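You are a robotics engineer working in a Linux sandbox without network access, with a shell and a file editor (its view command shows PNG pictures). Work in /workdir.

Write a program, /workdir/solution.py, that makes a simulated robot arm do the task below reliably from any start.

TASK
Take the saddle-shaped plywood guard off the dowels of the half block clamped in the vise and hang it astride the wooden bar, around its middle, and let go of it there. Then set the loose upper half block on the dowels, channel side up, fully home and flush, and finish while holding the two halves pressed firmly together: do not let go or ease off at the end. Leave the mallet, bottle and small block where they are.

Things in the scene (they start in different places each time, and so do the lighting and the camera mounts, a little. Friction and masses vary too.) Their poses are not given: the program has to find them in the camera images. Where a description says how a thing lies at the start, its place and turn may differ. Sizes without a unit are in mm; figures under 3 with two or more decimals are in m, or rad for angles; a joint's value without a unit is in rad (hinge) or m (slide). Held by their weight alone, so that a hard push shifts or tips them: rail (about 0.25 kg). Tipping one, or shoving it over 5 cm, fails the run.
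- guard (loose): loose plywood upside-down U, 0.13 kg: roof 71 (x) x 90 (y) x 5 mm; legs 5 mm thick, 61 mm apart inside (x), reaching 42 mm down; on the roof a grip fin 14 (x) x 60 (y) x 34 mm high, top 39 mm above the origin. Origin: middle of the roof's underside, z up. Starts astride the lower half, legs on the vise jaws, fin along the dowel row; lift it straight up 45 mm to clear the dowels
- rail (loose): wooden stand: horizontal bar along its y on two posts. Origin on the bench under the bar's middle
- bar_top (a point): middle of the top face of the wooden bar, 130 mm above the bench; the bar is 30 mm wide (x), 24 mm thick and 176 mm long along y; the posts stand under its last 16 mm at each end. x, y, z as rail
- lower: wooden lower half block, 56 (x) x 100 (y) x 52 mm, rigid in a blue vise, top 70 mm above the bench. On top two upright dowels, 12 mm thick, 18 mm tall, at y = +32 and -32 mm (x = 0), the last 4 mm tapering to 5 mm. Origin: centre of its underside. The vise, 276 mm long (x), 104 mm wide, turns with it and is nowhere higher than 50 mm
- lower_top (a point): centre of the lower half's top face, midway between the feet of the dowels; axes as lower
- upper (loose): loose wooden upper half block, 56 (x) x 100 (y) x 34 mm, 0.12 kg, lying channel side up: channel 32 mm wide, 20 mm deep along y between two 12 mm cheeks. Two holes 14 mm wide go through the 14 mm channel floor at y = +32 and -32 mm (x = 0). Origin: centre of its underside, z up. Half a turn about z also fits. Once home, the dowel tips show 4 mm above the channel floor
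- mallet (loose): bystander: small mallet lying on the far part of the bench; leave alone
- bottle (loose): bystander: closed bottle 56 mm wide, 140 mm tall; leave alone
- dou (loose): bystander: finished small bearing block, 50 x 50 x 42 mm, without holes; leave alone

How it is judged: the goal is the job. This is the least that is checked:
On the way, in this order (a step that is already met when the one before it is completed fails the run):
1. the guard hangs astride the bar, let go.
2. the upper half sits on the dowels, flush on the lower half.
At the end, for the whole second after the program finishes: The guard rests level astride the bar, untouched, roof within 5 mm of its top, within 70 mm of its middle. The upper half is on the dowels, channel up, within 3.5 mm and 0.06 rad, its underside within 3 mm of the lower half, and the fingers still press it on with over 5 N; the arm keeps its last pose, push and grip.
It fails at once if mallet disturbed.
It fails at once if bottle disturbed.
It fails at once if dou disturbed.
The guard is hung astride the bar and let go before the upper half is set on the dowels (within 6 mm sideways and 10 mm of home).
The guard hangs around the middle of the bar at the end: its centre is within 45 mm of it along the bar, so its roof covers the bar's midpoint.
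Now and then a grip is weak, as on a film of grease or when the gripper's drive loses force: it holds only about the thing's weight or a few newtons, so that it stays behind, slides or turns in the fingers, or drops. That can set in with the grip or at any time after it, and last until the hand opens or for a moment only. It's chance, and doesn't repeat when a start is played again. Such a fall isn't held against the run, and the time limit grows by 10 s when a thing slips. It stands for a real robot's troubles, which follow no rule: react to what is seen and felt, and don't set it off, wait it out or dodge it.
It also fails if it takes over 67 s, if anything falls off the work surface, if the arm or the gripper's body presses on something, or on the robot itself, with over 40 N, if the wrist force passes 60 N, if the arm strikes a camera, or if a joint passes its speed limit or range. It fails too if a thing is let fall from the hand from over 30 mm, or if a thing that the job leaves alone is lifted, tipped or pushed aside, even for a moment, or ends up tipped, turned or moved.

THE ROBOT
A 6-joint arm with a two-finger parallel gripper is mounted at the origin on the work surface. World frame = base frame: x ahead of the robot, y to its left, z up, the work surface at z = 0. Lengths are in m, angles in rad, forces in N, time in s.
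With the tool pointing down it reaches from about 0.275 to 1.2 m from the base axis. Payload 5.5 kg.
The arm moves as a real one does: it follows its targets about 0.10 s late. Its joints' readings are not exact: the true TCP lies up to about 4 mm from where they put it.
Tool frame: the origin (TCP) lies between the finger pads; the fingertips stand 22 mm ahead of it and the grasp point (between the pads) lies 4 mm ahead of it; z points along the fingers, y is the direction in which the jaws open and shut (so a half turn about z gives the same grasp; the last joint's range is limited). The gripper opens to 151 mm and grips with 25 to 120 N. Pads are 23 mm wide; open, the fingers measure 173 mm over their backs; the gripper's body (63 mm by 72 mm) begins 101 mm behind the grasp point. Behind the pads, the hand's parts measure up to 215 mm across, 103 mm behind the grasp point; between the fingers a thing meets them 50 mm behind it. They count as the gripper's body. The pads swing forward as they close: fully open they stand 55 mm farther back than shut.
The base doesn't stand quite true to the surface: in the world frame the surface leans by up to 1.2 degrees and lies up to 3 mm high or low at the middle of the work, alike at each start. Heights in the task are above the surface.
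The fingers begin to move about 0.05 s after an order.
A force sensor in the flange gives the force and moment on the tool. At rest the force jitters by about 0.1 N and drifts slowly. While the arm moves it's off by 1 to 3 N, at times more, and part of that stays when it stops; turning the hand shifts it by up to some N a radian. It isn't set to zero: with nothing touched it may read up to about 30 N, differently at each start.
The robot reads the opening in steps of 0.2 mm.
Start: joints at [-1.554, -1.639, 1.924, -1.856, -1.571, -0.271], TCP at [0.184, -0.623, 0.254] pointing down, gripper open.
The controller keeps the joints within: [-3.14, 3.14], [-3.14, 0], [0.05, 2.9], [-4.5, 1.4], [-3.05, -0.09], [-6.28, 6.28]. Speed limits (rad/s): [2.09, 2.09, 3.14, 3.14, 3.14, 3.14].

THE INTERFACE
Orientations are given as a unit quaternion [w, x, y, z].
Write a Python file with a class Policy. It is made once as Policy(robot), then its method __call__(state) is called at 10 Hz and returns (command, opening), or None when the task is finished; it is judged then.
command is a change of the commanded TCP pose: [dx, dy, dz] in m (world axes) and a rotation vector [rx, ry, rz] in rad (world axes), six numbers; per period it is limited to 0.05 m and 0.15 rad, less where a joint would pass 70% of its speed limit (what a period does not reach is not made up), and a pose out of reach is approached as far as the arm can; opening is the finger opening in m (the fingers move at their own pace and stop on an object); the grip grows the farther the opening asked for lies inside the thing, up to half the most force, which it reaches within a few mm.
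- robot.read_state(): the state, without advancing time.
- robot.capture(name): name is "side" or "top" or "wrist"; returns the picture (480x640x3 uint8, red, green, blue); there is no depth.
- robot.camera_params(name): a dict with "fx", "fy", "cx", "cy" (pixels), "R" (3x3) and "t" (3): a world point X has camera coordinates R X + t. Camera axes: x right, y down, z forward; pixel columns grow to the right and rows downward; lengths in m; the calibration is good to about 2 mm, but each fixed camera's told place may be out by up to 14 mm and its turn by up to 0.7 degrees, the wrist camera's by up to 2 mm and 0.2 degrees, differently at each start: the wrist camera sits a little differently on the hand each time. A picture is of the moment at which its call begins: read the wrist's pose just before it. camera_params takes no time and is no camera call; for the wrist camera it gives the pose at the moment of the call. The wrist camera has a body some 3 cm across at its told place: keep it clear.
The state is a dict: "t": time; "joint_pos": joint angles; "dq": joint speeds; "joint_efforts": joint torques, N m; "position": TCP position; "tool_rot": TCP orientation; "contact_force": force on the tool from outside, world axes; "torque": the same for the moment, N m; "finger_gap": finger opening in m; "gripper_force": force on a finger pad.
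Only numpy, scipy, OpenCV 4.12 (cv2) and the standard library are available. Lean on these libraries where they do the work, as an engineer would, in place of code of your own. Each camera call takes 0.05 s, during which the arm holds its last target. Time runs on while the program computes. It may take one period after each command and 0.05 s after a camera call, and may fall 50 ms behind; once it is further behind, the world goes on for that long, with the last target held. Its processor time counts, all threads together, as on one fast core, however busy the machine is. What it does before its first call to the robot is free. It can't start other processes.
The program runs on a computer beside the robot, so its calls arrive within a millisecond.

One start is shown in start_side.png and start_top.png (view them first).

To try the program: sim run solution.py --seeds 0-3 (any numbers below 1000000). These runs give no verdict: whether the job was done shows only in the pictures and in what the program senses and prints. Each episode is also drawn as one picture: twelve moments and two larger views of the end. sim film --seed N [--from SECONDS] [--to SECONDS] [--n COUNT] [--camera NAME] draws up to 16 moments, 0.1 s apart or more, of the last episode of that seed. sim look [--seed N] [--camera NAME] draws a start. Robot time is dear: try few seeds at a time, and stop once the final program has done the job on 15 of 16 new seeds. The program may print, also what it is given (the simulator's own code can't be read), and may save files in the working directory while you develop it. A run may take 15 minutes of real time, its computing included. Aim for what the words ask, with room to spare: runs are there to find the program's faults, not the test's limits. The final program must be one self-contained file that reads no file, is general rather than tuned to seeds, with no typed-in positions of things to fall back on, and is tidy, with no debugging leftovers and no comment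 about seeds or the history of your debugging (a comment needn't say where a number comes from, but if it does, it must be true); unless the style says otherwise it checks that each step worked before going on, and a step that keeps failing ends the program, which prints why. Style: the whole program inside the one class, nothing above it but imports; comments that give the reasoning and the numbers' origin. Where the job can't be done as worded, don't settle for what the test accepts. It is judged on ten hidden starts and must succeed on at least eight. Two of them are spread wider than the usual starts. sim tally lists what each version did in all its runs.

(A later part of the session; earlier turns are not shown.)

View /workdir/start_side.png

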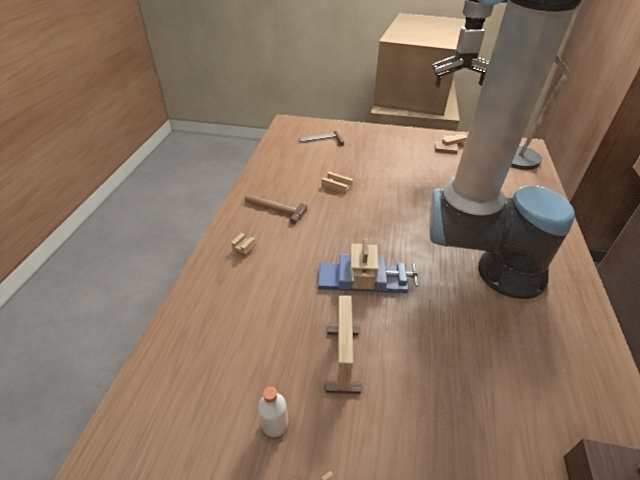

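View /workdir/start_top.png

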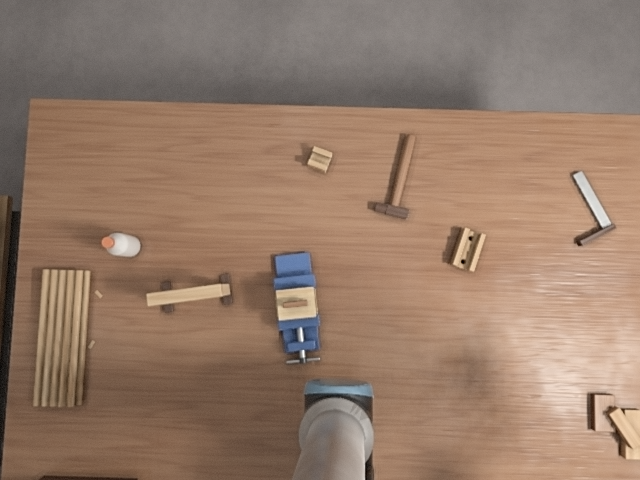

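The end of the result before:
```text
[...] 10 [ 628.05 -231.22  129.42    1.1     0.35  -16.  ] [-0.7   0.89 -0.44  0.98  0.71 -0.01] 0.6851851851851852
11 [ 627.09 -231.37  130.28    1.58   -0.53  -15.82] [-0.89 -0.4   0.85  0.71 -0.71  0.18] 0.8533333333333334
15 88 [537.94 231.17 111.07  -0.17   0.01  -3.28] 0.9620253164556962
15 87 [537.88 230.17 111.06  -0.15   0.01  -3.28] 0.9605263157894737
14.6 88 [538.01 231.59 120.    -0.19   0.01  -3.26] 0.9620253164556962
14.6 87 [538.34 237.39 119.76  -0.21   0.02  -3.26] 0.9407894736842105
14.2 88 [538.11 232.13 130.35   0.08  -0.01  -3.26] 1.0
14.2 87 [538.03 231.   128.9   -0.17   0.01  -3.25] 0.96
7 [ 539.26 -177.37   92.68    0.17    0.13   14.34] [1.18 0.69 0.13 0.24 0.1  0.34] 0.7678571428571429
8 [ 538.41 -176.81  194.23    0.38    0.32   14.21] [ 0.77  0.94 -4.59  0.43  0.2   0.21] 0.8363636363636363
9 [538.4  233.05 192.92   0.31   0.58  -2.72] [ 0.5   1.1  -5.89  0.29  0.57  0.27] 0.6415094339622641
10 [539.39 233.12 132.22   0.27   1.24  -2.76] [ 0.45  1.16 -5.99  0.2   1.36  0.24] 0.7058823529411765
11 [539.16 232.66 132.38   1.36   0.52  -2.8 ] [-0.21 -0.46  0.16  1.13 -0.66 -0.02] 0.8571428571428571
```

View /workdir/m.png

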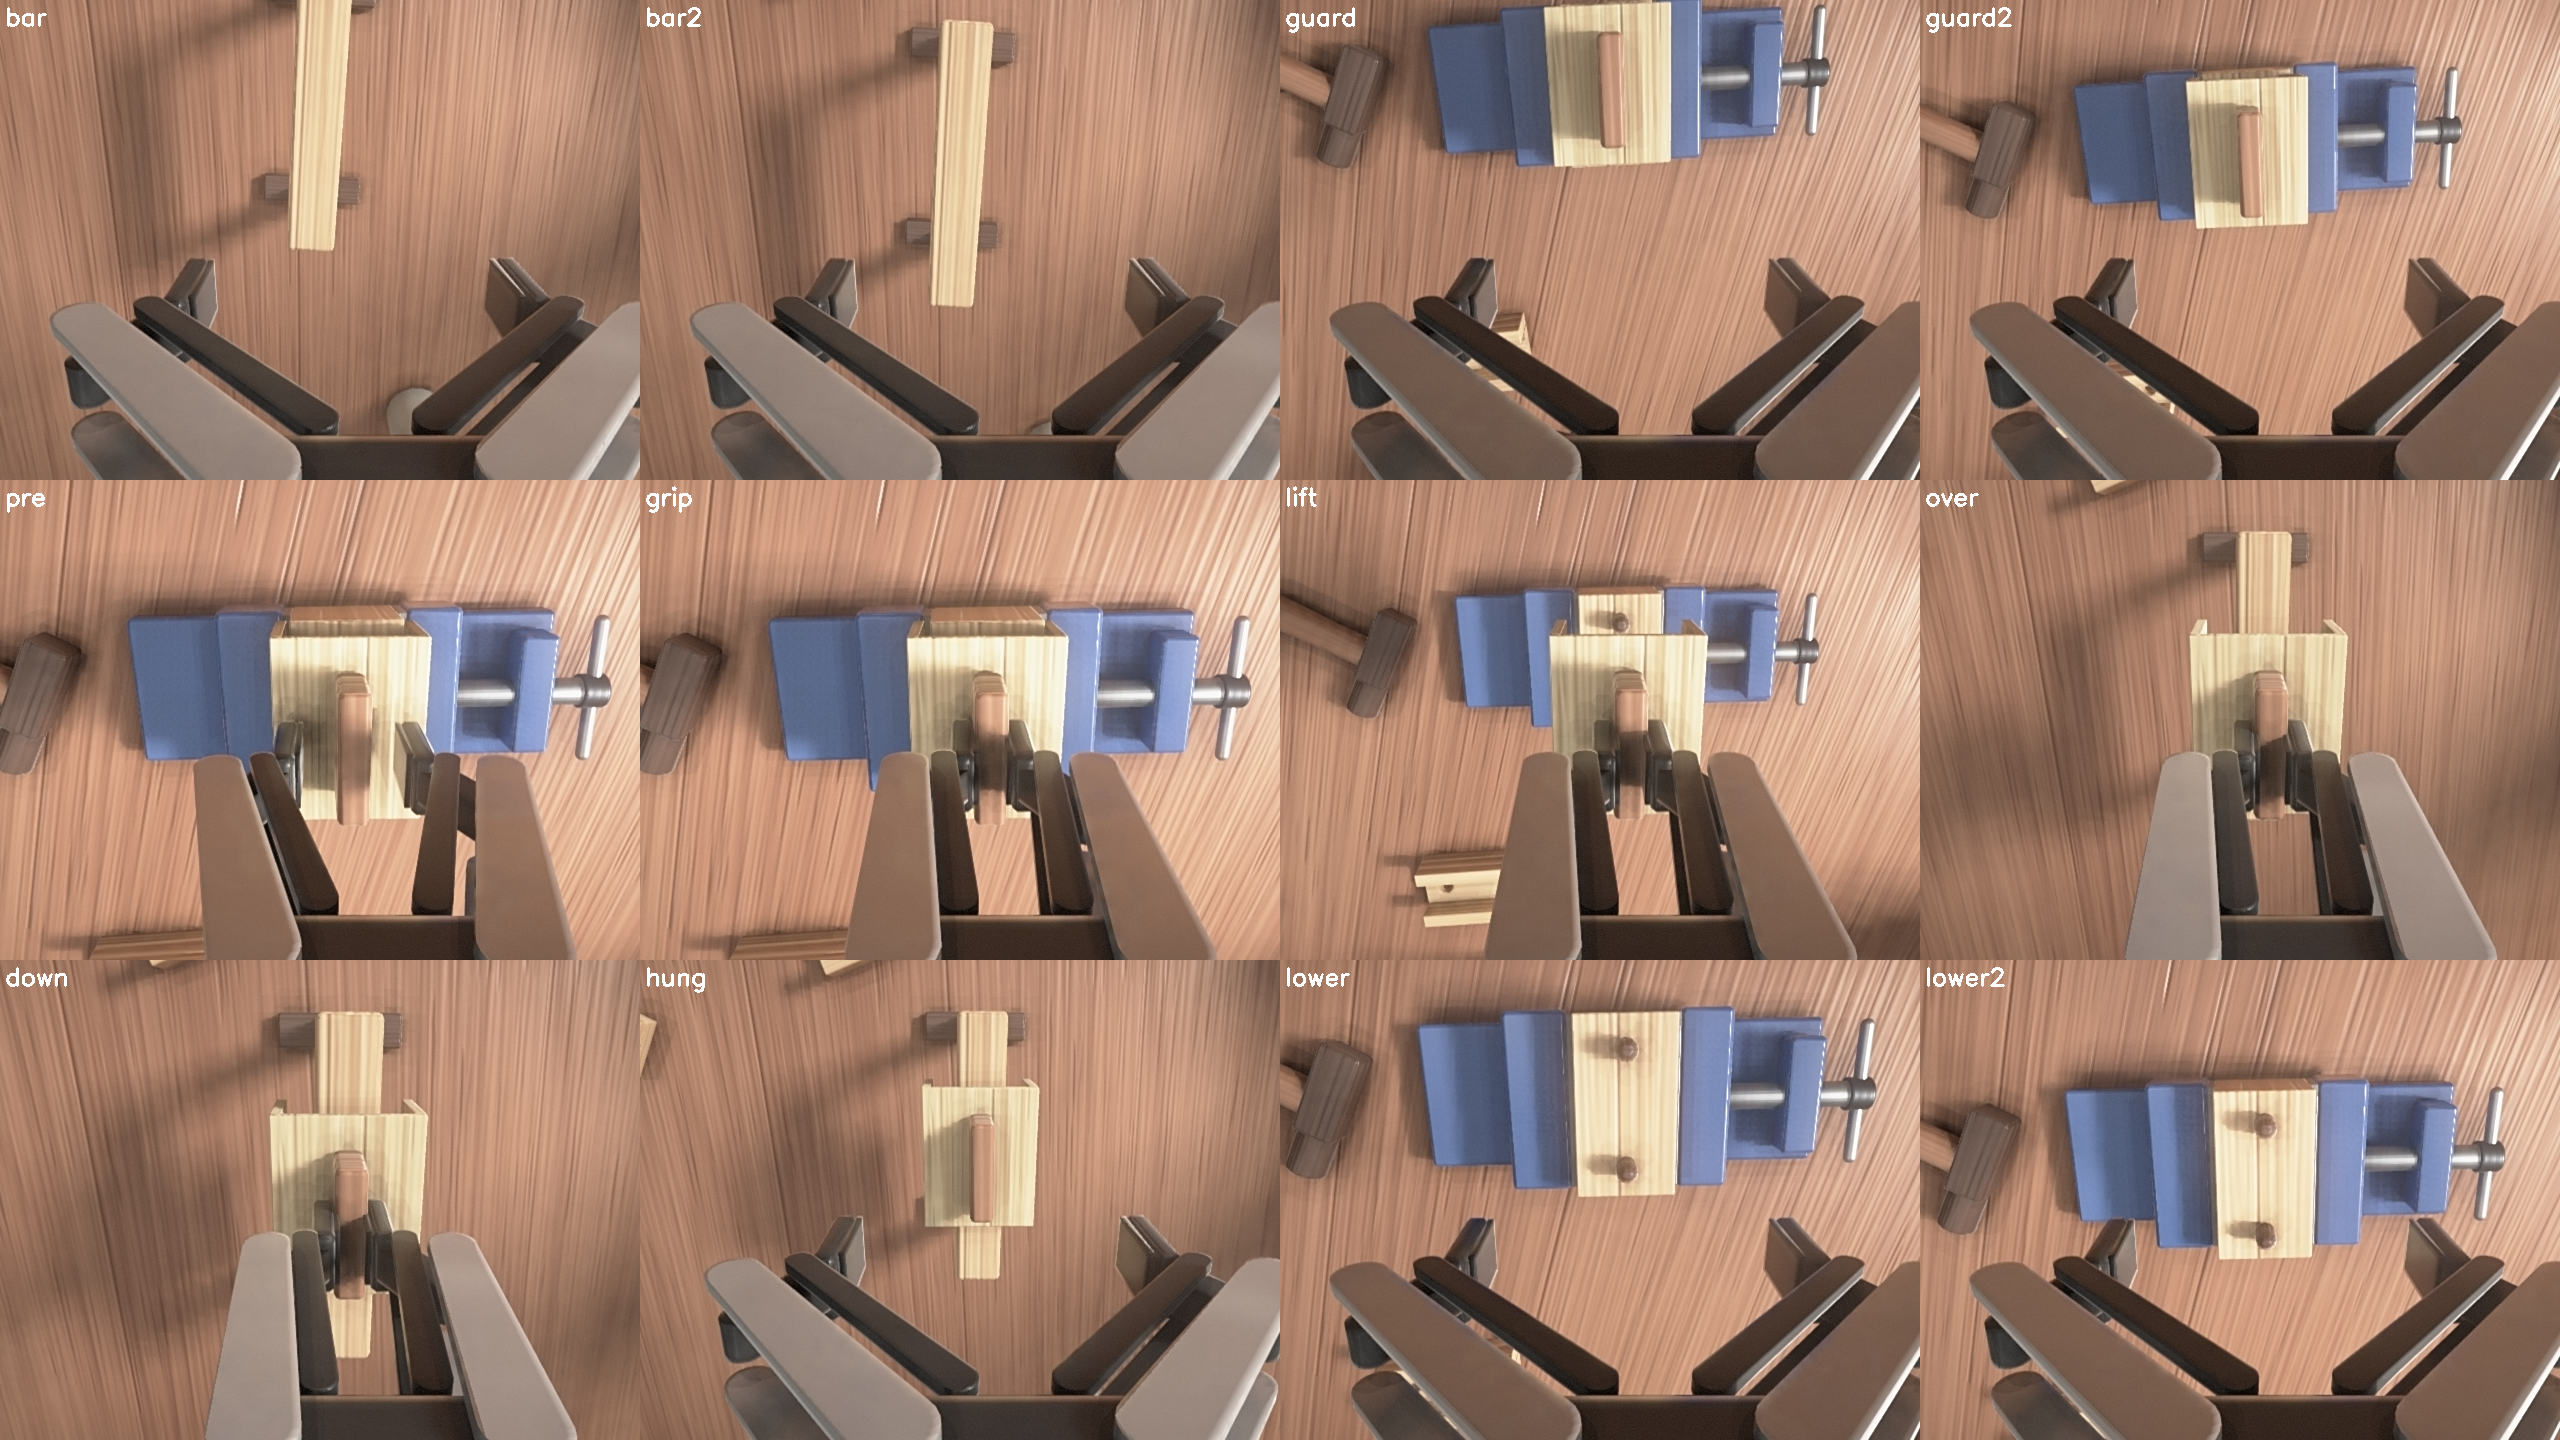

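```bash
cd /workdir; cat > solution.py <<'E'
import itertools

import cv2
import numpy as np
from scipy import ndimage
from scipy.spatial.transform import Rotation


class Policy:
    """Hangs the guard on the bar, then sets the upper half on the dowels and presses it home.

    The overhead camera says roughly where things are. The wrist camera measures each of them
    by fitting its known edges, and measures the held part in the same way, so the errors of the
    camera mount and of the arm cancel between part and target. The last millimetres go by force.

    Poses are 4x4 matrices. Everything that moves the arm is a generator of one command a period.
    """

    # The things as boxes (two opposite corners, mm) in their own frames, from the task's sizes.
    # Of the bar and the lower half only the top face is used.
    SHAPES = {
        "bar": [((-15, -88, -24), (15, 88, 0))],
        "lower": [((-28, -50, -52), (28, 50, 0))],
        "upper": [((-28, -50, 0), (28, 50, 14)),
                  ((-28, -50, 14), (-16, 50, 34)), ((16, -50, 14), (28, 50, 34))],
        "guard": [((-35.5, -45, 0), (35.5, 45, 5)), ((-7, -30, 5), (7, 30, 39)),
                  ((-35.5, -45, -42), (-30.5, 45, 0)), ((30.5, -45, -42), (35.5, 45, 0))],
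    }
    # Height of each origin above the bench at the start (guard: 42 mm legs on 50 mm jaws).
    START_Z = {"bar": 0.130, "guard": 0.092, "upper": 0.0}
    # Height above its origin at which a thing's outline is sought in a plan view.
    OUTLINE_Z = {"bar": 0.0, "guard": 0.005, "upper": 0.020}
    # Width between the pads: the guard's fin, the upper half's cheeks.
    WIDTH = {"guard": 0.014, "upper": 0.056}
    # TCP above the part's origin: a deep grip that leaves the fingertips 5 mm above roof or bench.
    GRIP_Z = {"guard": 0.032, "upper": 0.022}

    AREA = (0.26, 0.88, -0.58, 0.56)  # x and y limits of the bench area that is searched
    TRAVEL_Z = 0.23     # TCP height at which the fingertips clear the hung guard (169 mm) well
    LOOK_GAP = 0.10     # opening that keeps the fingers out of the wrist camera's view
    SLIDE = 0.035       # clearance under a carried part: it can slide 30 mm before it falls
    DOWEL = 0.018       # dowel height
    PRESS = 20.0        # final push, N: four times the least asked, a third of the wrist's limit
    GOOD_FIT = 0.55     # share of a thing's visible edges that must be found where its pose says
    TRIES = 4

    def __init__(self, robot):
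        cv2.setNumThreads(1)
        self.robot = robot
        self.boxes = {name: np.array(b) / 1000 for name, b in self.SHAPES.items()}
        self.edges = {name: self.edge_pieces(name) for name in self.boxes}
        self.state = None
        self.goal = None        # the commanded TCP pose
        self.opening = self.LOOK_GAP
        self.held = None        # name of the part in the fingers
        self.script = self.job()

    def __call__(self, state):
        self.state = state
        try:
            return next(self.script), self.opening
        except StopIteration:
            return None
        except RuntimeError as why:
            self.say(f"stopped: {why}")
            return None

    def say(self, text):
        print(f"{self.state['t']:5.1f} s  {text}")

    # ------------------------------------------------------------------ the job

    def job(self):
        self.goal = self.tool(self.state)
        top = self.picture("top")
        rough = {}
        for name, z in self.START_Z.items():
            rough[name], score = self.search(name, top, z, self.AREA, 0.004, np.arange(-90, 90, 6))
            if score < 0.4:
                raise RuntimeError(f"the overhead camera does not show the {name}")

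        bar = yield from self.look("bar", rough["bar"])
        guard = yield from self.look("guard", rough["guard"])
        yield from self.hang_guard(guard, bar)
        lower = yield from self.look_at_lower(guard)
        upper = yield from self.look("upper", rough["upper"])
        yield from self.join_halves(upper, lower, bar)

    def hang_guard(self, guard, bar):
        for _ in range(self.TRIES):
            # The legs hang 42 mm below the roof and must pass over the bar.
            height = bar[2, 3] + 0.042 + self.SLIDE
            hold = yield from self.pick("guard", guard, height)
            if hold is not None:
                hold = yield from self.carry(hold, self.facing(bar, self.goal @ hold), height)
            if hold is not None:
                yield from self.set_down(hold, self.facing(bar, self.goal @ hold))
            guard = yield from self.find_again("guard", guard, bar)
            off = self.offset(bar, self.facing(guard, bar))
            if np.all(abs(off) < (0.008, 0.020, 0.006, 0.08, 0.08, 0.15)):
                self.say(f"guard hangs on the bar, {abs(off[1]) * 1000:.0f} mm from its middle")
                return
            self.say("guard is not on the middle of the bar: taking it again")
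        raise RuntimeError("the guard could not be hung on the bar")

    def join_halves(self, upper, lower, bar):
        for _ in range(self.TRIES):
            if self.is_home(upper, lower):
                hold = yield from self.grasp("upper", upper)
            else:
                height = self.carry_height(upper, lower, bar)
                hold = yield from self.pick("upper", upper, height)
                if hold is not None:
                    hold = yield from self.carry(hold, self.facing(lower, self.goal @ hold), height)
                if hold is not None:
                    hold = yield from self.line_up(hold, lower)
            if hold is not None and (yield from self.press_home(hold, lower)):
                return
            upper = yield from self.find_again("upper", upper, lower)
        raise RuntimeError("the upper half could not be pressed home")

    def is_home(self, upper, lower):
        """1 mm of play in the holes plus the camera's error sideways; flush within the error."""
        off = self.offset(lower, self.facing(upper, lower))
        return np.all(abs(off) < (0.003, 0.003, 0.004, 0.05, 0.05, 0.05))

    def carry_height(self, upper, lower, bar):
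        """Just over the dowels, or over the hung guard where the way passes the rail."""
        way = self.apply(np.linalg.inv(bar), np.linspace(upper[:3, 3], lower[:3, 3], 40))
        # Half the guard's width and half the bar's length, each plus the part's half diagonal.
        if np.any((abs(way[:, 0]) < 0.036 + 0.07) & (abs(way[:, 1]) < 0.088 + 0.07)):
            return bar[2, 3] + 0.039 + self.SLIDE
        return max(lower[2, 3] + self.DOWEL + self.SLIDE, upper[2, 3] + self.SLIDE)

    # ------------------------------------------------------------------ handling a part

    def grip_pose(self, name, part):
        """TCP pose that grips the part from above, jaws along its x, with the least wrist turn."""
        down = self.frame((0, 0, self.GRIP_Z[name]), np.pi * np.sqrt(0.5) * np.array([1, -1, 0]))
        return self.facing(part, self.upright()) @ down

    def upright(self):
        return np.eye(4)

    def grasp(self, name, part):
        """Goes down to the part and grips it. Returns its pose in the hand, or None."""
        part = self.facing(part, self.upright())
        pose = self.grip_pose(name, part)
        wide = self.WIDTH[name] + 0.022
        self.opening = wide
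        yield from self.move(self.at_height(pose, self.goal[2, 3]))
        if not (yield from self.move(pose, speed=0.2, limit=12)):
            self.say(f"the fingers met something on the way down to the {name}")
            return None
        for _ in range(2):
            self.opening = max(self.WIDTH[name] - 0.016, 0)
            # A sound grip reaches 60 N well within this time.
            if (yield from self.wait(8, lambda: self.state["gripper_force"] > 45)):
                self.held = name
                return self.in_hand(np.linalg.inv(pose) @ part)
            self.say(f"grip on the {name} is weak: opening and closing again")
            self.opening = wide
            yield from self.wait(6, lambda: self.state["finger_gap"] > wide - 0.004)
        return None

    def pick(self, name, part, height):
        """Grips the part and lifts it straight up. Returns its pose in the hand, or None."""
        hold = yield from self.grasp(name, part)
        if hold is None:
            return None
        rest = self.goal @ hold
        yield from self.move(self.at_height(self.goal, self.goal[2, 3] + height - rest[2, 3]), speed=0.2)
        now = self.in_hand(hold)
        if now is None:
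            return None
        slip = self.offset(hold, now)
        if np.linalg.norm(slip[:3]) > 0.004 or np.linalg.norm(slip[3:]) > 0.07:
            # Such a grip may not last the way, and here the part's own place is right below it.
            self.say(f"{name} slid {np.linalg.norm(slip[:3]) * 1000:.0f} mm in the fingers: putting it back")
            yield from self.set_down(now, rest)
            return None
        return now

    def carry(self, hold, place, height):
        """Brings the held part over the place. Returns its pose in the hand there, or None."""
        yield from self.move(self.at_height(place, height) @ np.linalg.inv(hold))
        return self.in_hand(hold)

    def set_down(self, hold, place):
        """Lowers the held part until it is felt to rest at the place."""
        pose = place @ np.linalg.inv(hold)
        yield from self.move(self.at_height(pose, self.goal[2, 3]))
        yield from self.move(self.at_height(pose, pose[2, 3] + 0.015), speed=0.2, limit=8)
        # It may have slid on the way down.
        hold = self.in_hand(hold)
        if hold is None:
            return
        pose = place @ np.linalg.inv(hold)
        if not (yield from self.move(self.at_height(pose, pose[2, 3] + 0.004), limit=8)):
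            return
        yield from self.wait(2)
        free = self.state["contact_force"][2]
        # The arm gives only 1 mm per 15 N, so it creeps.
        while self.state["contact_force"][2] - free < 2.5 and self.goal[2, 3] > pose[2, 3] - 0.005:
            yield self.step_to(self.at_height(self.goal, self.goal[2, 3] - 0.0007))
        yield self.step_to(self.at_height(self.goal, self.state["position"][2]))

    def let_go(self):
        name, self.held = self.held, None
        if name:
            self.opening = self.WIDTH[name] + 0.022
            yield from self.wait(6, lambda: self.state["finger_gap"] > self.opening - 0.008)

    def dropped(self):
        """The fingers have closed well past the width of the part they held."""
        return self.held is not None and self.state["finger_gap"] < self.WIDTH[self.held] - 0.008

    def line_up(self, hold, lower):
        """Brings the holes just above the dowel tips. Returns the pose in the hand, or None."""
        for gap in (0.012, 0.004):
            place = self.facing(lower, self.goal @ hold) @ self.frame((0, 0, self.DOWEL + gap))
            yield from self.move(place @ np.linalg.inv(hold), speed=0.2, limit=12)
            yield from self.wait(2)
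            hold = self.in_hand(hold)
            if hold is None:
                return None
        return hold

    def press_home(self, hold, lower):
        """Slides the upper half down the dowels, yielding to them, and presses it on."""
        lower = self.facing(lower, self.goal @ hold)
        free_force, free_moment = self.state["contact_force"], self.state["torque"]
        start = self.offset(lower, self.goal @ hold)[2]
        if start > self.DOWEL:
            yield self.step_to(lower @ self.frame((0, 0, start)) @ np.linalg.inv(hold))
        steady = 0
        for _ in range(70):
            part = self.goal @ hold
            height = self.offset(lower, self.tool(self.state) @ hold)[2]
            force = self.state["contact_force"] - free_force
            moment = self.state["torque"] - free_moment - np.cross(self.goal[:3, 2] * 0.335, force)
            self.trace(height, force, moment)
            if self.dropped() or height < -0.006:
                self.say("the fingers slide down the upper half")
                return False
            steady = steady + 1 if abs(force[2] - self.PRESS) < 3 else 0
            if steady >= 6:
                break
            fastest = 0.002 if 0.006 < height < 0.012 else 0.001 if height > 0.003 else 0.0006
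            shift = np.clip(2.5e-5 * self.beyond(force, 1.5), -0.0005, 0.0005)
            shift[2] = np.clip((force[2] - self.PRESS) * (2e-5 if force[2] > 3 else 1e-4), -fastest, 0.001)
            turn = np.clip(0.003 * self.beyond(moment, (0.2, 0.2, 0.05)), -0.003, 0.003)
            part[:3, :3] = Rotation.from_rotvec(turn).as_matrix() @ part[:3, :3]
            part[:3, 3] += shift
            yield self.step_to(part @ np.linalg.inv(hold))
        hold = self.in_hand(hold)
        if steady >= 6 and hold is not None and self.is_home(self.tool(self.state) @ hold, lower):
            yield from self.wait(1)
            push = self.state["contact_force"][2] - free_force[2]
            if push > 0.75 * self.PRESS:
                self.say(f"upper half is home, pressed on with {push:.0f} N")
                return True
        self.say("upper half is not home and pressed")
        yield from self.move(self.at_height(self.goal, self.state["position"][2]))
        return False

    def trace(self, *a):
        pass

    # ------------------------------------------------------------------ looking

    def picture(self, camera="wrist"):
        state = self.robot.read_state()
        view = dict(self.robot.camera_params(camera), tool=self.tool(state), gap=state["finger_gap"])
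        view["image"] = self.robot.capture(camera)
        return view

    def view_from_above(self, thing, height, ahead):
        """Goes above the thing and takes a wrist picture; `ahead` shifts it down in the picture."""
        x, y = self.facing(thing, self.upright())[:2, 0]
        level = self.frame(thing[:3, 3], (0, 0, np.arctan2(y, x)))
        pose = self.at_height(self.grip_pose("upper", level), height) @ self.frame((ahead, 0, 0))
        if self.goal[2, 3] < self.TRAVEL_Z - 0.001:
            yield from self.move(self.at_height(self.goal, self.TRAVEL_Z), speed=0.3)
        self.opening = self.LOOK_GAP
        yield from self.move(self.at_height(pose, max(height, self.TRAVEL_Z)))
        yield from self.move(pose)
        yield from self.wait(2)
        return self.picture()

    def look(self, name, rough):
        """Measures a thing that the overhead camera has placed to within about 3 cm."""
        for _ in range(2):
            view = yield from self.view_from_above(rough, max(self.TRAVEL_Z, rough[2, 3] + 0.13),
                                                   0.025 if name == "bar" else 0.0)
            x, y, z = rough[:3, 3]
            yaw = np.degrees(np.arctan2(rough[1, 0], rough[0, 0]))
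            rough, _ = self.search(name, view, z, (x - 0.15, x + 0.15, y - 0.15, y + 0.15),
                                   0.002, yaw + np.arange(-8, 9, 2))
            pose, quality = self.fit(name, rough, view, (0.006, 0.006, 0.009, 0, 0, 0.03), 0.0005)
            if quality > self.GOOD_FIT:
                return pose
        raise RuntimeError(f"the wrist camera does not show the {name} clearly")

    def look_at_lower(self, guard):
        """Measures the lower half's top face, which lay 22 mm under the guard's roof."""
        rough = guard @ self.frame((0, 0, -0.022))
        # From this far back the camera is over the face and sees no end face to mistake for it.
        for height in (0.09, 0.12):
            view = yield from self.view_from_above(rough, rough[2, 3] + height, -0.035)
            pose, quality = self.fit("lower", rough, view, (0.005, 0.009, 0.003, 0, 0, 0.06), 0.0005)
            if quality > 0.75:
                return pose
        raise RuntimeError("the wrist camera does not show the lower half clearly")

    def in_hand(self, hold):
        """Measures the held part's pose in the tool frame anew. None if it is gone."""
        if self.dropped():
            self.say(f"{self.held} is no longer in the fingers")
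            return None
        view = self.picture()
        best, best_quality = None, 0
        # Between flat pads it can only slide, and turn about the jaws' axis.
        for turn, slide in itertools.product((0, -0.25, 0.25, -0.5, 0.5), (0, 0.015)):
            guess = view["tool"] @ self.frame((0, 0, slide), (0, turn, 0)) @ hold
            pose, quality = self.fit_tilted(self.held, guess, view, (0.002, 0.005, 0.009, 0.1, 0, 0.015))
            if quality > best_quality:
                best, best_quality = pose, quality
            if quality > self.GOOD_FIT + 0.1:
                break
        if best_quality < self.GOOD_FIT - 0.1:
            self.say(f"{self.held} is not clearly seen in the fingers")
            return hold
        return np.linalg.inv(view["tool"]) @ best

    def find_again(self, name, start, target):
        """Opens the hand, rises, and measures where the part now lies."""
        yield from self.let_go()
        here = self.goal @ np.linalg.inv(self.grip_pose(name, np.eye(4)))
        view = yield from self.view_from_above(here, max(self.TRAVEL_Z, self.goal[2, 3]), 0.0)
        span = (0.006, 0.006, 0.009, 0, 0, 0.045)
        fits = [self.fit_tilted(name, guess, view, span) for guess in (start, target)]
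        x, y = here[:2, 3]
        if max(q for _, q in fits) < 0.75:
            for z in (start[2, 3], {"guard": 0.042, "upper": 0.0}[name]):
                rough, _ = self.search(name, view, z, (x - 0.18, x + 0.18, y - 0.18, y + 0.18),
                                       0.003, np.arange(-90, 90, 5))
                fits.append(self.fit_tilted(name, rough, view, span))
        pose, quality = max(fits, key=lambda f: f[1])
        if quality < self.GOOD_FIT:
            raise RuntimeError(f"the {name} has fallen and is not to be seen")
        return pose

    # ------------------------------------------------------------------ rough search

    def search(self, name, view, z, area, cell, yaws):
        """Best match of an upright thing's outline in a plan view. Returns its pose and score."""
        x0, x1, y0, y1 = area
        # Differences of logarithms keep their value in shadow. The bench is redder than the parts.
        r, g, b = np.log(view["image"].astype(np.float32) + 6).transpose(2, 0, 1)
        maps = cv2.GaussianBlur(np.dstack([g, 1.4 * g - r - 0.4 * b, b - r]), (0, 0), 0.7)
        K = np.array([[view["fx"], 0, view["cx"]], [0, view["fy"], view["cy"]], [0, 0, 1]])
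        H = K @ np.c_[view["R"][:, :2] * cell, view["R"] @ (x0, y0, z + self.OUTLINE_Z[name]) + view["t"]]
        plan = cv2.warpPerspective(maps, H, (int((x1 - x0) / cell), int((y1 - y0) / cell)),
                                   flags=cv2.INTER_LINEAR | cv2.WARP_INVERSE_MAP, borderMode=cv2.BORDER_REPLICATE)
        plan -= np.median(plan[::4, ::4], axis=(0, 1))
        blue_or_grey = np.clip(plan[..., 2] / 0.3 - 1, 0, 1)
        pale = np.clip(plan[..., 1], -0.03, 0.15) * (1 - blue_or_grey)
        disc = cv2.getStructuringElement(cv2.MORPH_ELLIPSE, (int(0.026 / cell) | 1,) * 2)
        dark_spots = cv2.morphologyEx(plan[..., 0], cv2.MORPH_BLACKHAT, disc)

        n = int((0.115 if name == "bar" else 0.075) / cell)
        gx, gy = np.meshgrid(*[np.arange(-n, n + 1) * cell] * 2)
        best, best_score = None, -1
        for yaw in np.radians(yaws):
            x = abs(np.cos(yaw) * gx + np.sin(yaw) * gy)
            y = abs(np.cos(yaw) * gy - np.sin(yaw) * gx)

            def inside(depth):
                return np.clip(depth / cell + 0.5, 0, 1)

            def box(width, length):
                return inside(width / 2 - x) * inside(length / 2 - y)

            if name == "bar":
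                score = self.correlate(pale, box(0.030, 0.176), box(0.060, 0.216), 0.0125)
            elif name == "guard":   # a pale roof around a darker fin
                score = self.correlate(pale, box(0.071, 0.090) - box(0.014, 0.060), box(0.10, 0.12), 0.0125)
            else:                   # the holes tell the upper half from the small block
                holes = inside(0.007 - np.hypot(x, y - 0.032))
                score = (self.correlate(pale, box(0.056, 0.100), box(0.086, 0.130), 0.0125)
                         + self.correlate(dark_spots, holes, box(0.030, 0.100), 0.15)) / 2
            _, peak, _, (i, j) = cv2.minMaxLoc(score)
            if peak > best_score:
                best, best_score = self.frame((x0 + i * cell, y0 + j * cell, z), (0, 0, yaw)), peak
        return best, best_score

    @staticmethod
    def correlate(image, pattern, window, floor):
        """Normalised correlation within a window; contrast below `floor` counts as grain."""
        def filtered(a, kernel):
            return cv2.filter2D(a, -1, kernel.astype(np.float32), borderType=cv2.BORDER_CONSTANT)

        weight = window / window.sum()
        pattern = pattern - (weight * pattern).sum()
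        kernel = weight * pattern / np.sqrt((weight * pattern ** 2).sum())
        variance = np.maximum(filtered(image ** 2, weight) - filtered(image, weight) ** 2, 0)
        return filtered(image, kernel) / np.sqrt(variance + floor ** 2)

    # ------------------------------------------------------------------ edge fit

    def edge_pieces(self, name):
        """The thing's edges, cut into short pieces: an array of (start, end) points."""
        boxes, pieces = self.boxes[name], []
        around = 2e-4 * np.array([(1, 1), (1, -1), (-1, 1), (-1, -1)])
        for box, k in itertools.product(boxes, range(3)):
            across = [(k + 1) % 3, (k + 2) % 3]
            # The bar's rounded sides make it look too narrow; with few pieces along them, its
            # length decides the scale.
            count = 4 if name == "bar" else max(1, round((box[1, k] - box[0, k]) / 0.009))
            cuts = np.linspace(box[0, k], box[1, k], count + 1)
            for corner, ends in itertools.product(itertools.product(*box[:, across].T), zip(cuts, cuts[1:])):
                piece = np.zeros((2, 3))
                piece[:, across], piece[:, k] = corner, ends
                probes = np.tile(piece.mean(0), (4, 1))
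                probes[:, across] += around
                # A true edge has wood in one or three of the quadrants around it.
                solid = ((probes[:, None] > boxes[:, 0]) & (probes[:, None] < boxes[:, 1])).all(2).any(1)
                if solid.sum() % 2 and (name not in ("bar", "lower") or piece[:, 2].min() == 0):
                    pieces.append(piece)
        if name == "upper":
            a = np.linspace(0, 2 * np.pi, 11)
            for y in (-0.032, 0.032):
                rim = np.c_[0.007 * np.cos(a), y + 0.007 * np.sin(a), np.full(len(a), 0.014)]
                pieces.extend(np.stack([rim[:-1], rim[1:]], 1))
        return np.array(pieces)

    def visible(self, name, pose, view):
        """The edge pieces that lie in the picture, hidden neither by the thing nor by the fingers."""
        middle = self.edges[name].mean(1)
        eye = -view["R"].T @ view["t"]
        ray = self.apply(np.linalg.inv(pose), eye) - middle
        cores = self.boxes[name] + [[5e-5], [-5e-5]]
        with np.errstate(divide="ignore"):
            t = (cores - middle[:, None, None]) / ray[:, None, None]
        hidden = (np.maximum(t.min(2).max(2), 0) < t.max(2).min(2)).any(1)
        points = self.apply(pose, middle)
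        pixels = self.project(view, points)
        hidden |= (pixels < 4).any(1) | (pixels > (635, 475)).any(1)

        # Where each line of sight crosses the fingers' near face (half a pad's width from the TCP).
        to_tool = np.linalg.inv(view["tool"])
        eye, points = self.apply(to_tool, eye), self.apply(to_tool, points)
        share = (0.012 - eye[0]) / (points[:, 0] - eye[0])
        _, y, z = (eye + (points - eye) * share[:, None]).T
        # The pads swing back on 80 mm links (55 mm when fully open); the outline of pads and
        # links in that face was read off wrist pictures.
        half = view["gap"] / 2
        z = z + 0.08 - np.sqrt(0.08 ** 2 - half ** 2)
        between = abs(y) < np.interp(z, (-0.11, -0.03), (0.003, half - 0.004))
        finger = (z < -0.012) | ((z < 0.024) & (abs(y) < half + 0.016))
        hidden |= (share > 0) & (share < 1) & ~between & finger
        return self.edges[name][~hidden]

    def edge_profiles(self, name, pose, view, reach):
        """Contrast across each visible piece at offsets up to `reach` pixels, in half pixels,
        and how far the piece moves across itself per unit of each of the six pose changes."""
        pieces = self.visible(name, pose, view)
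        ends = self.project(view, self.apply(pose, pieces))
        keep = np.linalg.norm(ends[:, 1] - ends[:, 0], axis=1) > 4
        if keep.sum() < 12:
            return None
        middle, ends = pieces[keep].mean(1), ends[keep]
        along = ends[:, 1] - ends[:, 0]
        normal = along[:, ::-1] * (1, -1) / np.linalg.norm(along, axis=1, keepdims=True)
        offsets = np.arange(-reach - 1, reach + 1.1, 0.5)
        spots = (ends[:, 0, None, None] + along[:, None, None] * np.linspace(0.1, 0.9, 6)[:, None, None]
                 + normal[:, None, None] * offsets[:, None])
        colour = cv2.remap(view["image"], spots.reshape(-1, len(offsets), 2).astype(np.float32), None,
                           cv2.INTER_LINEAR, borderMode=cv2.BORDER_REPLICATE)
        colour = colour.reshape(len(middle), 6, -1, 3).mean(1)
        slope = 2 * ndimage.gaussian_filter1d(colour, 1.4, axis=1, order=1)[:, 2:-2]
        # A change of hue counts extra: shadows and grain mostly change only the brightness.
        contrast = np.sqrt(slope.mean(2) ** 2 + 18 * slope.var(2))
        here = self.project(view, self.apply(pose, middle))
        moved = [self.project(view, self.apply(pose @ self.frame(h[:3], h[3:]), middle)) for h in 1e-5 * np.eye(6)]
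        return offsets[2:-2], contrast, ((moved - here) * normal).sum(2).T / 1e-5

    def fit(self, name, guess, view, span, tilt):
        """Fits the thing's edges to the picture, within `span` (x, y, z and turns about them) of
        the guess; `tilt` says how freely it may lean. Returns the pose and the share of edges found."""
        found = self.edge_profiles(name, guess, view, 20)
        if found is None:
            return guess, 0.0
        # First a grid, in steps that move the edges by about two pixels.
        offsets, contrast, motion = found
        steps = (0.0012, 0.0012, 0.003, 0.05, 0.05, 0.015)
        axes = [np.arange(-round(s / h), round(s / h) + 1) * h for s, h in zip(span, steps)]
        grid = np.stack(np.meshgrid(*axes), -1).reshape(-1, 6)
        reward = ndimage.gaussian_filter1d(contrast / (contrast + 10), 1.5, axis=1)
        index = np.clip((grid @ motion.T - offsets[0]) * 2 + 0.5, 0, len(offsets) - 1).astype(int)
        change = grid[reward[np.arange(len(reward)), index].sum(1).argmax()]
        pose = guess @ self.frame(change[:3], change[3:])

        # Then robust least squares on the nearest contrast peaks, in a narrowing band.
        prior = np.diag(1 / np.square((0.02, 0.02, 0.02, tilt, tilt, 0.2)))
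        for reach, scale in ((4, 1.5), (3, 0.8), (2, 0.5), (2, 0.5)):
            found = self.edge_profiles(name, pose, view, reach)
            if found is None:
                return guess, 0.0
            offsets, contrast, motion = found
            inner = contrast[:, 1:-1]
            peaks = (inner >= contrast[:, :-2]) & (inner > contrast[:, 2:])
            i = (peaks * inner / (1 + (offsets[1:-1] / reach) ** 2)).argmax(1) + 1
            a, b, c = (contrast[np.arange(len(i)), i + k] for k in (-1, 0, 1))
            miss = offsets[i] + np.clip(0.25 * (a - c) / np.minimum(a - 2 * b + c, -1e-9), -0.25, 0.25)
            trust = peaks.any(1) * b ** 2 / (b ** 2 + 8 ** 2)
            pull = prior @ self.offset(guess, pose)
            change = np.zeros(6)
            for _ in range(5):
                weighted = motion.T * trust / (1 + ((miss - motion @ change) / scale) ** 2)
                change = np.linalg.solve(weighted @ motion + prior, weighted @ miss - pull)
            pose = pose @ self.frame(change[:3], change[3:])
        return pose, np.mean((trust > 0.2) & (abs(miss - motion @ change) < 1))

    def fit_tilted(self, name, guess, view, span):
        """As fit, for a part that may lean. One picture gives the lean only to a degree or two,
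        so a smaller one is taken for noise."""
        pose, quality = self.fit(name, guess, view, span, 0.1)
        off = self.offset(guess, pose)
        if np.hypot(off[3], off[4]) < 0.045:
            return self.fit(name, guess @ self.frame(off[:3], (0, 0, off[5])), view, np.zeros(6), 0.0005)
        return pose, quality

    # ------------------------------------------------------------------ moving

    def step_to(self, pose):
        """The command that takes the commanded pose to `pose`."""
        turn = Rotation.from_matrix(pose[:3, :3] @ self.goal[:3, :3].T).as_rotvec()
        command = np.r_[pose[:3, 3] - self.goal[:3, 3], turn]
        self.goal = self.frame(pose[:3, 3], Rotation.from_matrix(pose[:3, :3]).as_rotvec())
        return command

    def wait(self, periods, until=lambda: False):
        for _ in range(periods):
            yield np.zeros(6)
            if until():
                return True
        return False

    def move(self, pose, speed=0.4, limit=25):
        """Straight move with a smooth start and stop. Ends early, returning False, if the force
        changes by more than `limit` or the held part drops."""
        start = self.goal
        shift = pose[:3, 3] - start[:3, 3]
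        turn = Rotation.from_matrix(pose[:3, :3] @ start[:3, :3].T).as_rotvec()
        length, angle = np.linalg.norm(shift), np.linalg.norm(turn)
        if length < 1e-4 and angle < 1e-3:
            return True
        # Base at most 1.1 rad/s and hand 1 rad/s: the controller then never shortens a step, so
        # the commanded pose stays known. Acceleration at most 1.2 m/s^2.
        radius = np.linalg.norm(np.linspace(start[:2, 3], pose[:2, 3], 20), axis=1).min()
        time = max(np.pi / 2 * max(length / min(speed, 1.1 * radius), angle), np.pi * np.sqrt(length / 2.4))
        free = self.state["contact_force"]
        for share in (1 - np.cos(np.linspace(0, np.pi, int(np.ceil(time * 10)) + 1)[1:])) / 2:
            step = self.frame(rotvec=turn * share) @ start
            step[:3, 3] = start[:3, 3] + shift * share
            yield self.step_to(step)
            if self.dropped():
                return False
            # Turning the hand shifts the force reading by some newtons a radian.
            if np.linalg.norm(self.state["contact_force"] - free) > limit + 5 * angle * share:
                yield self.step_to(self.tool(self.state))
                return False
        return True

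    # ------------------------------------------------------------------ geometry

    @staticmethod
    def frame(position=(0, 0, 0), rotvec=(0, 0, 0)):
        pose = np.eye(4)
        pose[:3, :3] = cv2.Rodrigues(np.array(rotvec, float))[0]
        pose[:3, 3] = position
        return pose

    def tool(self, state):
        return self.frame(state["position"], Rotation.from_quat(np.roll(state["tool_rot"], -1)).as_rotvec())

    def facing(self, pose, other):
        """All the things look the same after half a turn about z: the variant nearer to `other`."""
        return pose if pose[:3, 0] @ other[:3, 0] >= 0 else pose @ self.frame(rotvec=(0, 0, np.pi))

    @staticmethod
    def offset(base, pose):
        """Position and rotation vector of `pose` in the frame `base`."""
        relative = np.linalg.inv(base) @ pose
        return np.r_[relative[:3, 3], Rotation.from_matrix(relative[:3, :3]).as_rotvec()]

    @staticmethod
    def at_height(pose, z):
        pose = pose.copy()
        pose[2, 3] = z
        return pose

    @staticmethod
    def apply(pose, points):
        return points @ pose[:3, :3].T + pose[:3, 3]

    @staticmethod
    def project(view, points):
        seen = points @ view["R"].T + view["t"]
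        return seen[..., :2] / seen[..., 2:] * (view["fx"], view["fy"]) + (view["cx"], view["cy"])

    @staticmethod
    def beyond(value, band):
        return value - np.clip(value, np.negative(band), band)
E
cat > devtail.py <<'E'

import pickle, os, time
np.set_printoptions(precision=1,suppress=True,linewidth=170)
Base=Policy
class Policy(Base):
    def __init__(s,r):
        s.views=[]; s.fits=[]; s.hist=[]; s.depth=0
        super().__init__(r)
    def __call__(s,st):
        s.hist.append((dict(st),s.opening,s.held))
        try: c=super().__call__(st)
        except Exception:
            import traceback; traceback.print_exc(); c=None
        if c is None:
            n=len(os.listdir('runs')); print('log',n)
            pickle.dump((s.views,s.fits,s.hist),open(f'runs/{n}.pkl','wb'))
        return c
    def picture(s,camera='wrist'):
        v=super().picture(camera); v['id']=len(s.views); v['time']=s.state['t']; s.views.append(v); return v
    def sh(s,T): return np.r_[T[:3,3]*1000,np.degrees(Rotation.from_matrix(T[:3,:3]).as_euler('zyx')[::-1])]
    def fit(s,name,guess,view,*a):
        T,q=super().fit(name,guess,view,*a); s.fits.append((view['id'],name,T,q))
        if not s.depth: s.say(f"  v{view['id']} {name} {s.sh(T)} q={q:.2f}")
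        return T,q
    def in_hand(s,hold):
        s.depth+=1; n=len(s.fits); h=super().in_hand(hold); s.depth-=1
        if h is not None: s.say(f"  v{len(s.views)-1} inhand {s.held} d={s.sh(np.linalg.inv(hold)@h)} at {s.sh(s.views[-1]['tool']@h)} q={max(f[3] for f in s.fits[n:]):.2f} n={len(s.fits)-n} gf={s.state['gripper_force']:.0f}")
        return h
    def trace(s,h,f,m):
        if VERB: print(f'    h={h*1000:.1f}',f,np.round(m*100),round(s.state['gripper_force']))
E
cat > dev.sh <<'E'
#!/bin/bash
mkdir -p runs; (cat solution.py; echo "VERB=${VERB:-0}"; cat devtail.py $EXTRA) > dev.py; sim run dev.py --seeds $1
E
chmod +x dev.sh; VERB=1 ./dev.sh 1-2
```

```text
seed 1: ran (40.72 s, 0.92 s of it while the program computed)
  peaks (forces smoothed over 0.04 s; joint_speed as a share of its limit): {'wrist_N': 43.04, 'joint_speed': 0.47}
  printed:
      4.3 s    v1 bar [539.3 231.5 132.8  -0.   -0.   -3.4] q=0.94
      6.1 s    v2 guard [ 537.6 -177.3   92.9    0.    -0.    14.4] q=0.91
      7.7 s    v3 inhand guard d=[ 1.3 -0.2 -0.9  0.   0.  -0.1] at [ 539.3 -177.4   92.5   -0.    -0.    14.3] q=0.75 n=2 gf=60
      8.8 s    v4 inhand guard d=[-0.3  0.  -0.2  0.  -0.   0.2] at [ 538.8 -177.3  205.8   -0.    -0.    14.5] q=0.75 n=2 gf=60
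     10.5 s    v5 inhand guard d=[-0.2  0.2 -0.9 -0.   0.  -0.1] at [539.  226.8 208.8   0.    0.   -3.3] q=0.72 n=2 gf=60
     11.3 s    v6 inhand guard d=[ 0.  -0.  -0.1 -0.   0.   0. ] at [538.9 231.4 152.7  -0.    0.1  -3.4] q=0.74 n=2 gf=60
     13.6 s    v7 guard [ 537.6 -177.3   92.9    0.    -0.    14.4] q=0.00
     13.6 s    v7 guard [ 537.6 -177.3   92.9    0.    -0.    14.4] q=0.00
     13.6 s    v7 guard [538.9 231.4 132.3   1.   -0.8  -3.5] q=0.77
     13.6 s    v7 guard [538.9 231.7 132.1   0.   -0.   -3.4] q=0.72
     13.6 s    v7 guard [619.5 375.5  92.9  -0.    0.  -90. ] q=0.00
     13.6 s    v7 guard [619.5 375.5  92.9  -0.    0.  -90. ] q=0.00
     13.6 s    v7 guard [392.1 362.   39.9   0.4  -0.5  -2.7] q=0.24
     13.6 s    v7 guard [392.4 362.5  39.    0.   -0.   -3.1] q=0.24
     13.6 s  guard hangs on the bar, 0 mm from its middle
     16.2 s    v8 lower [ 536.5 -176.    72.8   -0.    -0.    14.9] q=0.82
     19.4 s    v9 upper [608.2  69.1   3.1   0.    0.  -72. ] q=0.94
     22.0 s    v10 inhand upper d=[ 1.  -0.2 -1.7  0.  -0.   0.1] at [608.9  68.    1.8  -0.   -0.1 -71.9] q=0.80 n=2 gf=64
     23.7 s    v11 inhand upper d=[ 0.  -0.   0.2  0.  -0.  -0. ] at [608.5  68.  204.7  -0.   -0.  -71.9] q=0.80 n=2 gf=26
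     26.2 s    v12 inhand upper d=[ 1.   0.3  0.4  1.1 -2.7 -0.3] at [ 537.9 -174.   207.1    1.7   -2.3   14.1] q=0.76 n=1 gf=26
     27.3 s    v13 inhand upper d=[-0.   0.  -0.1  0.  -0.   0. ] at [ 536.3 -175.9  102.6    0.     0.    14.9] q=0.82 n=2 gf=26
     27.8 s    v14 inhand upper d=[ 0.  -0.1  0.1  0.  -0.   0. ] at [ 536.4 -176.    94.8    0.     0.    14.9] q=0.80 n=2 gf=26
        h=22.0 [ 0.1  0.3 -0. ] [-11.   5.  -0.] 26
        h=21.7 [0.4 0.2 0.3] [-6. 11. -0.] 26
        h=20.9 [0.5 0.2 0.2] [-7. 17.  0.] 26
        h=19.9 [ 0.6  0.5 -0.1] [-14.  22.  -0.] 26
        h=18.9 [ 0.4  0.2 -0.2] [-7. 13.  0.] 26
        h=17.9 [ 0.6 -0.3 -0.5] [ 9. 22. -1.] 26
        h=16.9 [ 0.7 -0.2  0.2] [ 7. 23. -1.] 26
        h=15.9 [ 0.4 -0.3 -0.1] [11. 15. -1.] 26
        h=14.9 [ 0.1  0.  -0.6] [-1.  5. -1.] 26
        h=13.9 [ 0.6 -0.1 -0.3] [ 4. 22. -0.] 26
        h=12.9 [ 0.3  0.1 -0.5] [-1.  9.  0.] 26
        h=12.0 [1.5 1.1 1.3] [-18.  13.  -0.] 26
        h=10.9 [3.1 1.7 0.2] [-11.   5.   2.] 26
        h=9.2 [3.5 1.6 0.2] [-12. -12.  -3.] 26
        h=7.3 [2.9 1.  0.9] [  7. -31.  -4.] 26
        h=5.3 [3.2 1.6 0.6] [-13. -19.  -3.] 26
        h=3.6 [3.5 1.5 0.7] [ -8. -14.  -3.] 26
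        h=2.4 [3.6 1.1 0.9] [ 3. -1. -4.] 26
        h=1.5 [3.4 1.1 0.9] [ 1.  1. -3.] 26
        h=0.8 [2.3 0.9 0.4] [  6. -20.  -3.] 26
        h=0.2 [2.7 0.7 0.4] [ 9. -4. -3.] 26
        h=-0.4 [2.5 1.1 0.7] [-5. -6. -3.] 26
        h=-1.0 [1.4 1.2 1.8] [  8. -25.  -3.] 26
        h=-1.6 [0.7 1.2 3. ] [ -7. -12.  -4.] 26
        h=-2.0 [0.4 0.6 3.3] [ -6. -17.  -3.] 27
        h=-2.4 [0.5 0.8 3.4] [-17.  -5.  -3.] 27
        h=-2.7 [0.7 0.6 3.3] [-14.   6.  -3.] 27
        h=-3.1 [0.4 1.  3.6] [-27.  -4.  -2.] 26
        h=-3.4 [0.3 0.7 3.5] [-19.  -8.  -3.] 26
        h=-3.7 [0.3 0.5 3.5] [-11.  -4.  -2.] 26
        h=-4.1 [0.7 0.6 3.3] [-14.  12.  -3.] 26
        h=-4.4 [0.4 0.4 3.2] [-10.   1.  -3.] 26
        h=-4.7 [0.3 0.6 2.9] [-18.   4.  -2.] 26
        h=-5.1 [-0.   0.6  3.2] [-21.   1.  -2.] 26
        h=-5.6 [-0.1  0.   3.2] [-1. -3. -3.] 26
        h=-6.0 [ 0.  -0.2  3.4] [ 7.  6. -3.] 26
     31.4 s  the fingers slide down the upper half
     32.7 s    v15 upper [608.2  69.1   3.1   0.    0.  -72. ] q=0.00
     32.7 s    v15 upper [608.2  69.1   3.1   0.    0.  -72. ] q=0.00
     32.7 s    v15 upper [ 536.  -176.    70.1    0.3   -0.4   15.1] q=0.79
     32.7 s    v15 upper [ 536.  -176.3   70.9    0.    -0.    15.1] q=0.78
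     34.3 s    v16 inhand upper d=[ 0.7  0.2 -1.7  0.  -0.  -0. ] at [ 537.  -176.2   69.7   -0.    -0.    15.1] q=0.70 n=2 gf=64
        h=-3.0 [0. 0. 0.] [0. 0. 0.] 64
        h=-3.2 [ 0.8 -0.  -5.2] [-17. -28.  -1.] 33
        h=-4.0 [ 1.5 -0.1 -6.3] [-11.  -2.  -1.] 4
        h=-4.7 [ 1.2 -0.3 -6. ] [ -4. -13.  -2.] 4
        h=-5.3 [ 0.9 -0.6 -6.2] [  8. -20.  -1.] 4
        h=-5.9 [ 1.5 -0.  -6.3] [-13.  -1.  -1.] 4
        h=-6.5 [ 1.4 -0.2 -6.2] [-6. -5.  0.] 4
     34.9 s  the fingers slide down the upper half
     36.1 s    v17 upper [ 537.7 -175.9   70.7    1.    -2.5   15.4] q=0.79
     36.1 s    v17 upper [ 537.7 -176.    70.7    0.9   -2.5   15.4] q=0.79
     37.7 s    v18 inhand upper d=[ 0.2  0.2 -0.9  0.  -0.   0.3] at [ 538.1 -175.8   70.4    0.9   -2.5   15.6] q=0.60 n=12 gf=60
        h=-2.3 [0. 0. 0.] [0. 0. 0.] 60
        h=-2.4 [-3.5  2.5  8.3] [ 9. 43. -2.] 61
        h=-2.5 [-8.5  6.2 19.1] [ 20. 104.  -5.] 62
        h=-2.5 [-9.   6.6 20.1] [19. 88. -6.] 63
        h=-2.5 [-6.8  5.1 16.1] [17. 61. -4.] 62
        h=-2.6 [-4.8  3.6 14.1] [21. 37. -1.] 62
        h=-2.6 [-4.4  2.6 14.2] [33.  2.  0.] 61
        h=-2.6 [-5.   3.2 15.9] [31. -2.  0.] 61
        h=-2.6 [-4.8  3.3 16.9] [33.  1.  3.] 61
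        h=-2.6 [-4.4  3.3 17.2] [30.  7.  3.] 61
        h=-2.6 [-4.1  3.1 17.8] [28.  7.  4.] 62
        h=-2.6 [-3.4  3.  17.7] [28. 15.  5.] 62
        h=-2.6 [-3.1  2.8 18.1] [27. 19.  6.] 62
        h=-2.6 [-3.   3.1 18.3] [14. 17.  6.] 62
        h=-2.6 [-2.9  2.9 18.5] [15. 17.  6.] 62
     39.2 s    v19 inhand upper d=[-0.   0.1 -0.  -0.  -0.   0. ] at [ 538.  -175.7   70.1    1.    -2.2   15.7] q=0.62 n=12 gf=62
     39.4 s  upper half is home, pressed on with 18 N
    log 1
seed 2: ran (25.17 s, 0.97 s of it while the program computed)
  peaks (forces smoothed over 0.04 s; joint_speed as a share of its limit): {'wrist_N': 18.61, 'joint_speed': 0.35}
  printed:
      3.5 s    v1 bar [ 628.9 -230.2  128.7    0.    -0.   -15.8] q=0.88
      4.7 s    v2 guard [539.4 -35.9  94.6   0.   -0.  -13.2] q=0.83
      6.2 s    v3 inhand guard d=[-0.8  0.2  3.7 11.9  1.1  0.1] at [539.2 -35.7  98.8  11.8  -1.6 -12.8] q=0.79 n=7 gf=61
      7.1 s    v4 inhand guard d=[-0.  -0.  -0.8  0.  -0.   0. ] at [539.  -35.5 200.7  11.8  -1.6 -12.8] q=0.82 n=2 gf=60
      8.2 s    v5 inhand guard d=[-0.1  0.  -0.4  0.   0.   0. ] at [ 625.8 -223.6  205.2    0.4   -0.1  -15.6] q=0.76 n=2 gf=60
      8.8 s    v6 inhand guard d=[-0.1 -0.   0.1  0.   0.   0. ] at [ 628.5 -230.   148.8    0.     0.   -15.7] q=0.76 n=2 gf=60
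     10.4 s    v7 guard [534.8 -42.2  90.2   0.1  -0.  -15.4] q=0.72
     10.4 s    v7 guard [534.4 -41.7  88.8   0.   -0.  -15.2] q=0.72
     10.4 s    v7 guard [ 627.2 -231.6  130.4    1.    -0.5  -16.6] q=0.82
     10.4 s    v7 guard [ 627.2 -231.4  130.3    0.    -0.   -16.6] q=0.77
     10.4 s  guard hangs on the bar, 2 mm from its middle
     12.3 s    v8 lower [539.6 -34.9  71.5   0.   -0.  -14.5] q=1.00
     14.7 s    v9 upper [531.  369.2   2.8   0.    0.  -28.8] q=0.79
     17.0 s    v10 inhand upper d=[-0.8  0.  -0.   0.  -0.   0.2] at [530.7 369.8   3.2   0.   -0.  -28.6] q=0.82 n=2 gf=64
     18.0 s    v11 inhand upper d=[ 0.1 -0.2  0.5 -0.   0.  -0.1] at [530.6 369.5 121.1   0.   -0.  -28.7] q=0.79 n=2 gf=63
     19.7 s    v12 inhand upper d=[-0.2  0.3 -1.2  0.  -0.   0.1] at [539.4 -29.2 123.2  -0.    0.  -14.7] q=0.88 n=2 gf=63
     20.2 s    v13 inhand upper d=[ 0. -0.  0.  0. -0. -0.] at [539.4 -34.8 101.5   0.    0.  -14.6] q=0.88 n=2 gf=63
     20.7 s    v14 inhand upper d=[-0.   0.  -0.1  0.  -0.   0. ] at [539.4 -34.8  93.4   0.    0.  -14.5] q=0.92 n=2 gf=63
        h=21.9 [-0.3  0.   0.5] [  1. -10.  -1.] 63
        h=21.6 [-0.   0.1  0.6] [-1. -1.  0.] 63
        h=20.8 [0.2 0.6 0.5] [-18.   7.  -0.] 63
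        h=19.8 [-0.1  0.1  0.4] [-2. -2. -1.] 63
        h=18.8 [-0.7  0.1  0.5] [ -1. -22.  -0.] 63
        h=17.8 [-0.   0.2  0.4] [-6. -1. -2.] 63
        h=16.8 [0.  0.2 0.3] [-4.  2. -1.] 63
        h=15.8 [-0.  -0.1  0.4] [ 2. -0. -0.] 63
        h=14.8 [-0.1  0.   0.4] [-0. -2.  0.] 63
        h=13.8 [ 0.  -0.2  0.6] [ 7.  1. -1.] 63
        h=12.8 [ 0.3 -0.7  0.5] [23. 11.  1.] 63
        h=11.8 [ 0.2 -0.4  0.5] [15.  6. -0.] 63
        h=10.6 [ 0.1 -1.1  0.9] [40.  5.  0.] 63
        h=8.8 [ 0.3 -0.2  0.8] [ 8. 10. -0.] 63
        h=6.9 [ 0.3 -0.1  0.6] [ 4. 11. -2.] 63
        h=5.0 [ 0.1 -0.4  1. ] [12.  2. -1.] 63
        h=3.3 [-0.2 -0.7  0.2] [26. -6.  0.] 63
        h=2.1 [-0.1 -0.7  0.3] [23. -4.  0.] 63
        h=1.2 [-0.1 -0.9  0.3] [33. -3.  0.] 63
        h=0.5 [-0.3 -0.4  0.6] [ 15. -10.   1.] 63
        h=-0.1 [ 0.2 -0.4  0.4] [14.  7. -0.] 63
        h=-0.7 [-0.1 -0.4  0.4] [15. -2. -0.] 63
        h=-1.0 [-1.4  0.7  7.7] [-17.  -7.  -4.] 64
        h=-1.2 [-2.5  0.7 12.8] [-22. -19.  -4.] 64
        h=-1.2 [-5.   1.8 17.8] [-21.   3.   1.] 65
        h=-1.2 [-6.   2.  19.4] [-16.   7.  -0.] 65
        h=-1.2 [-4.9  1.8 18.6] [-13.   6.   1.] 65
        h=-1.2 [-3.6  1.5 17.6] [-9.  4.  1.] 65
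        h=-1.2 [-2.8  1.8 17.3] [-14.  10.   1.] 65
        h=-1.2 [-3.2  1.9 18. ] [-9.  2.  2.] 65
     23.7 s    v15 inhand upper d=[-0.   0.2  0.7  0.  -0.   0. ] at [540.3 -35.   70.9   0.   -0.1 -14.5] q=0.78 n=2 gf=65
     23.9 s  upper half is home, pressed on with 19 N
    log 0
seed 1 drawn, picture: /workdir/pics/film_5_1.png
seed 2 drawn, picture: /workdir/pics/film_5_2.png
2 run
```

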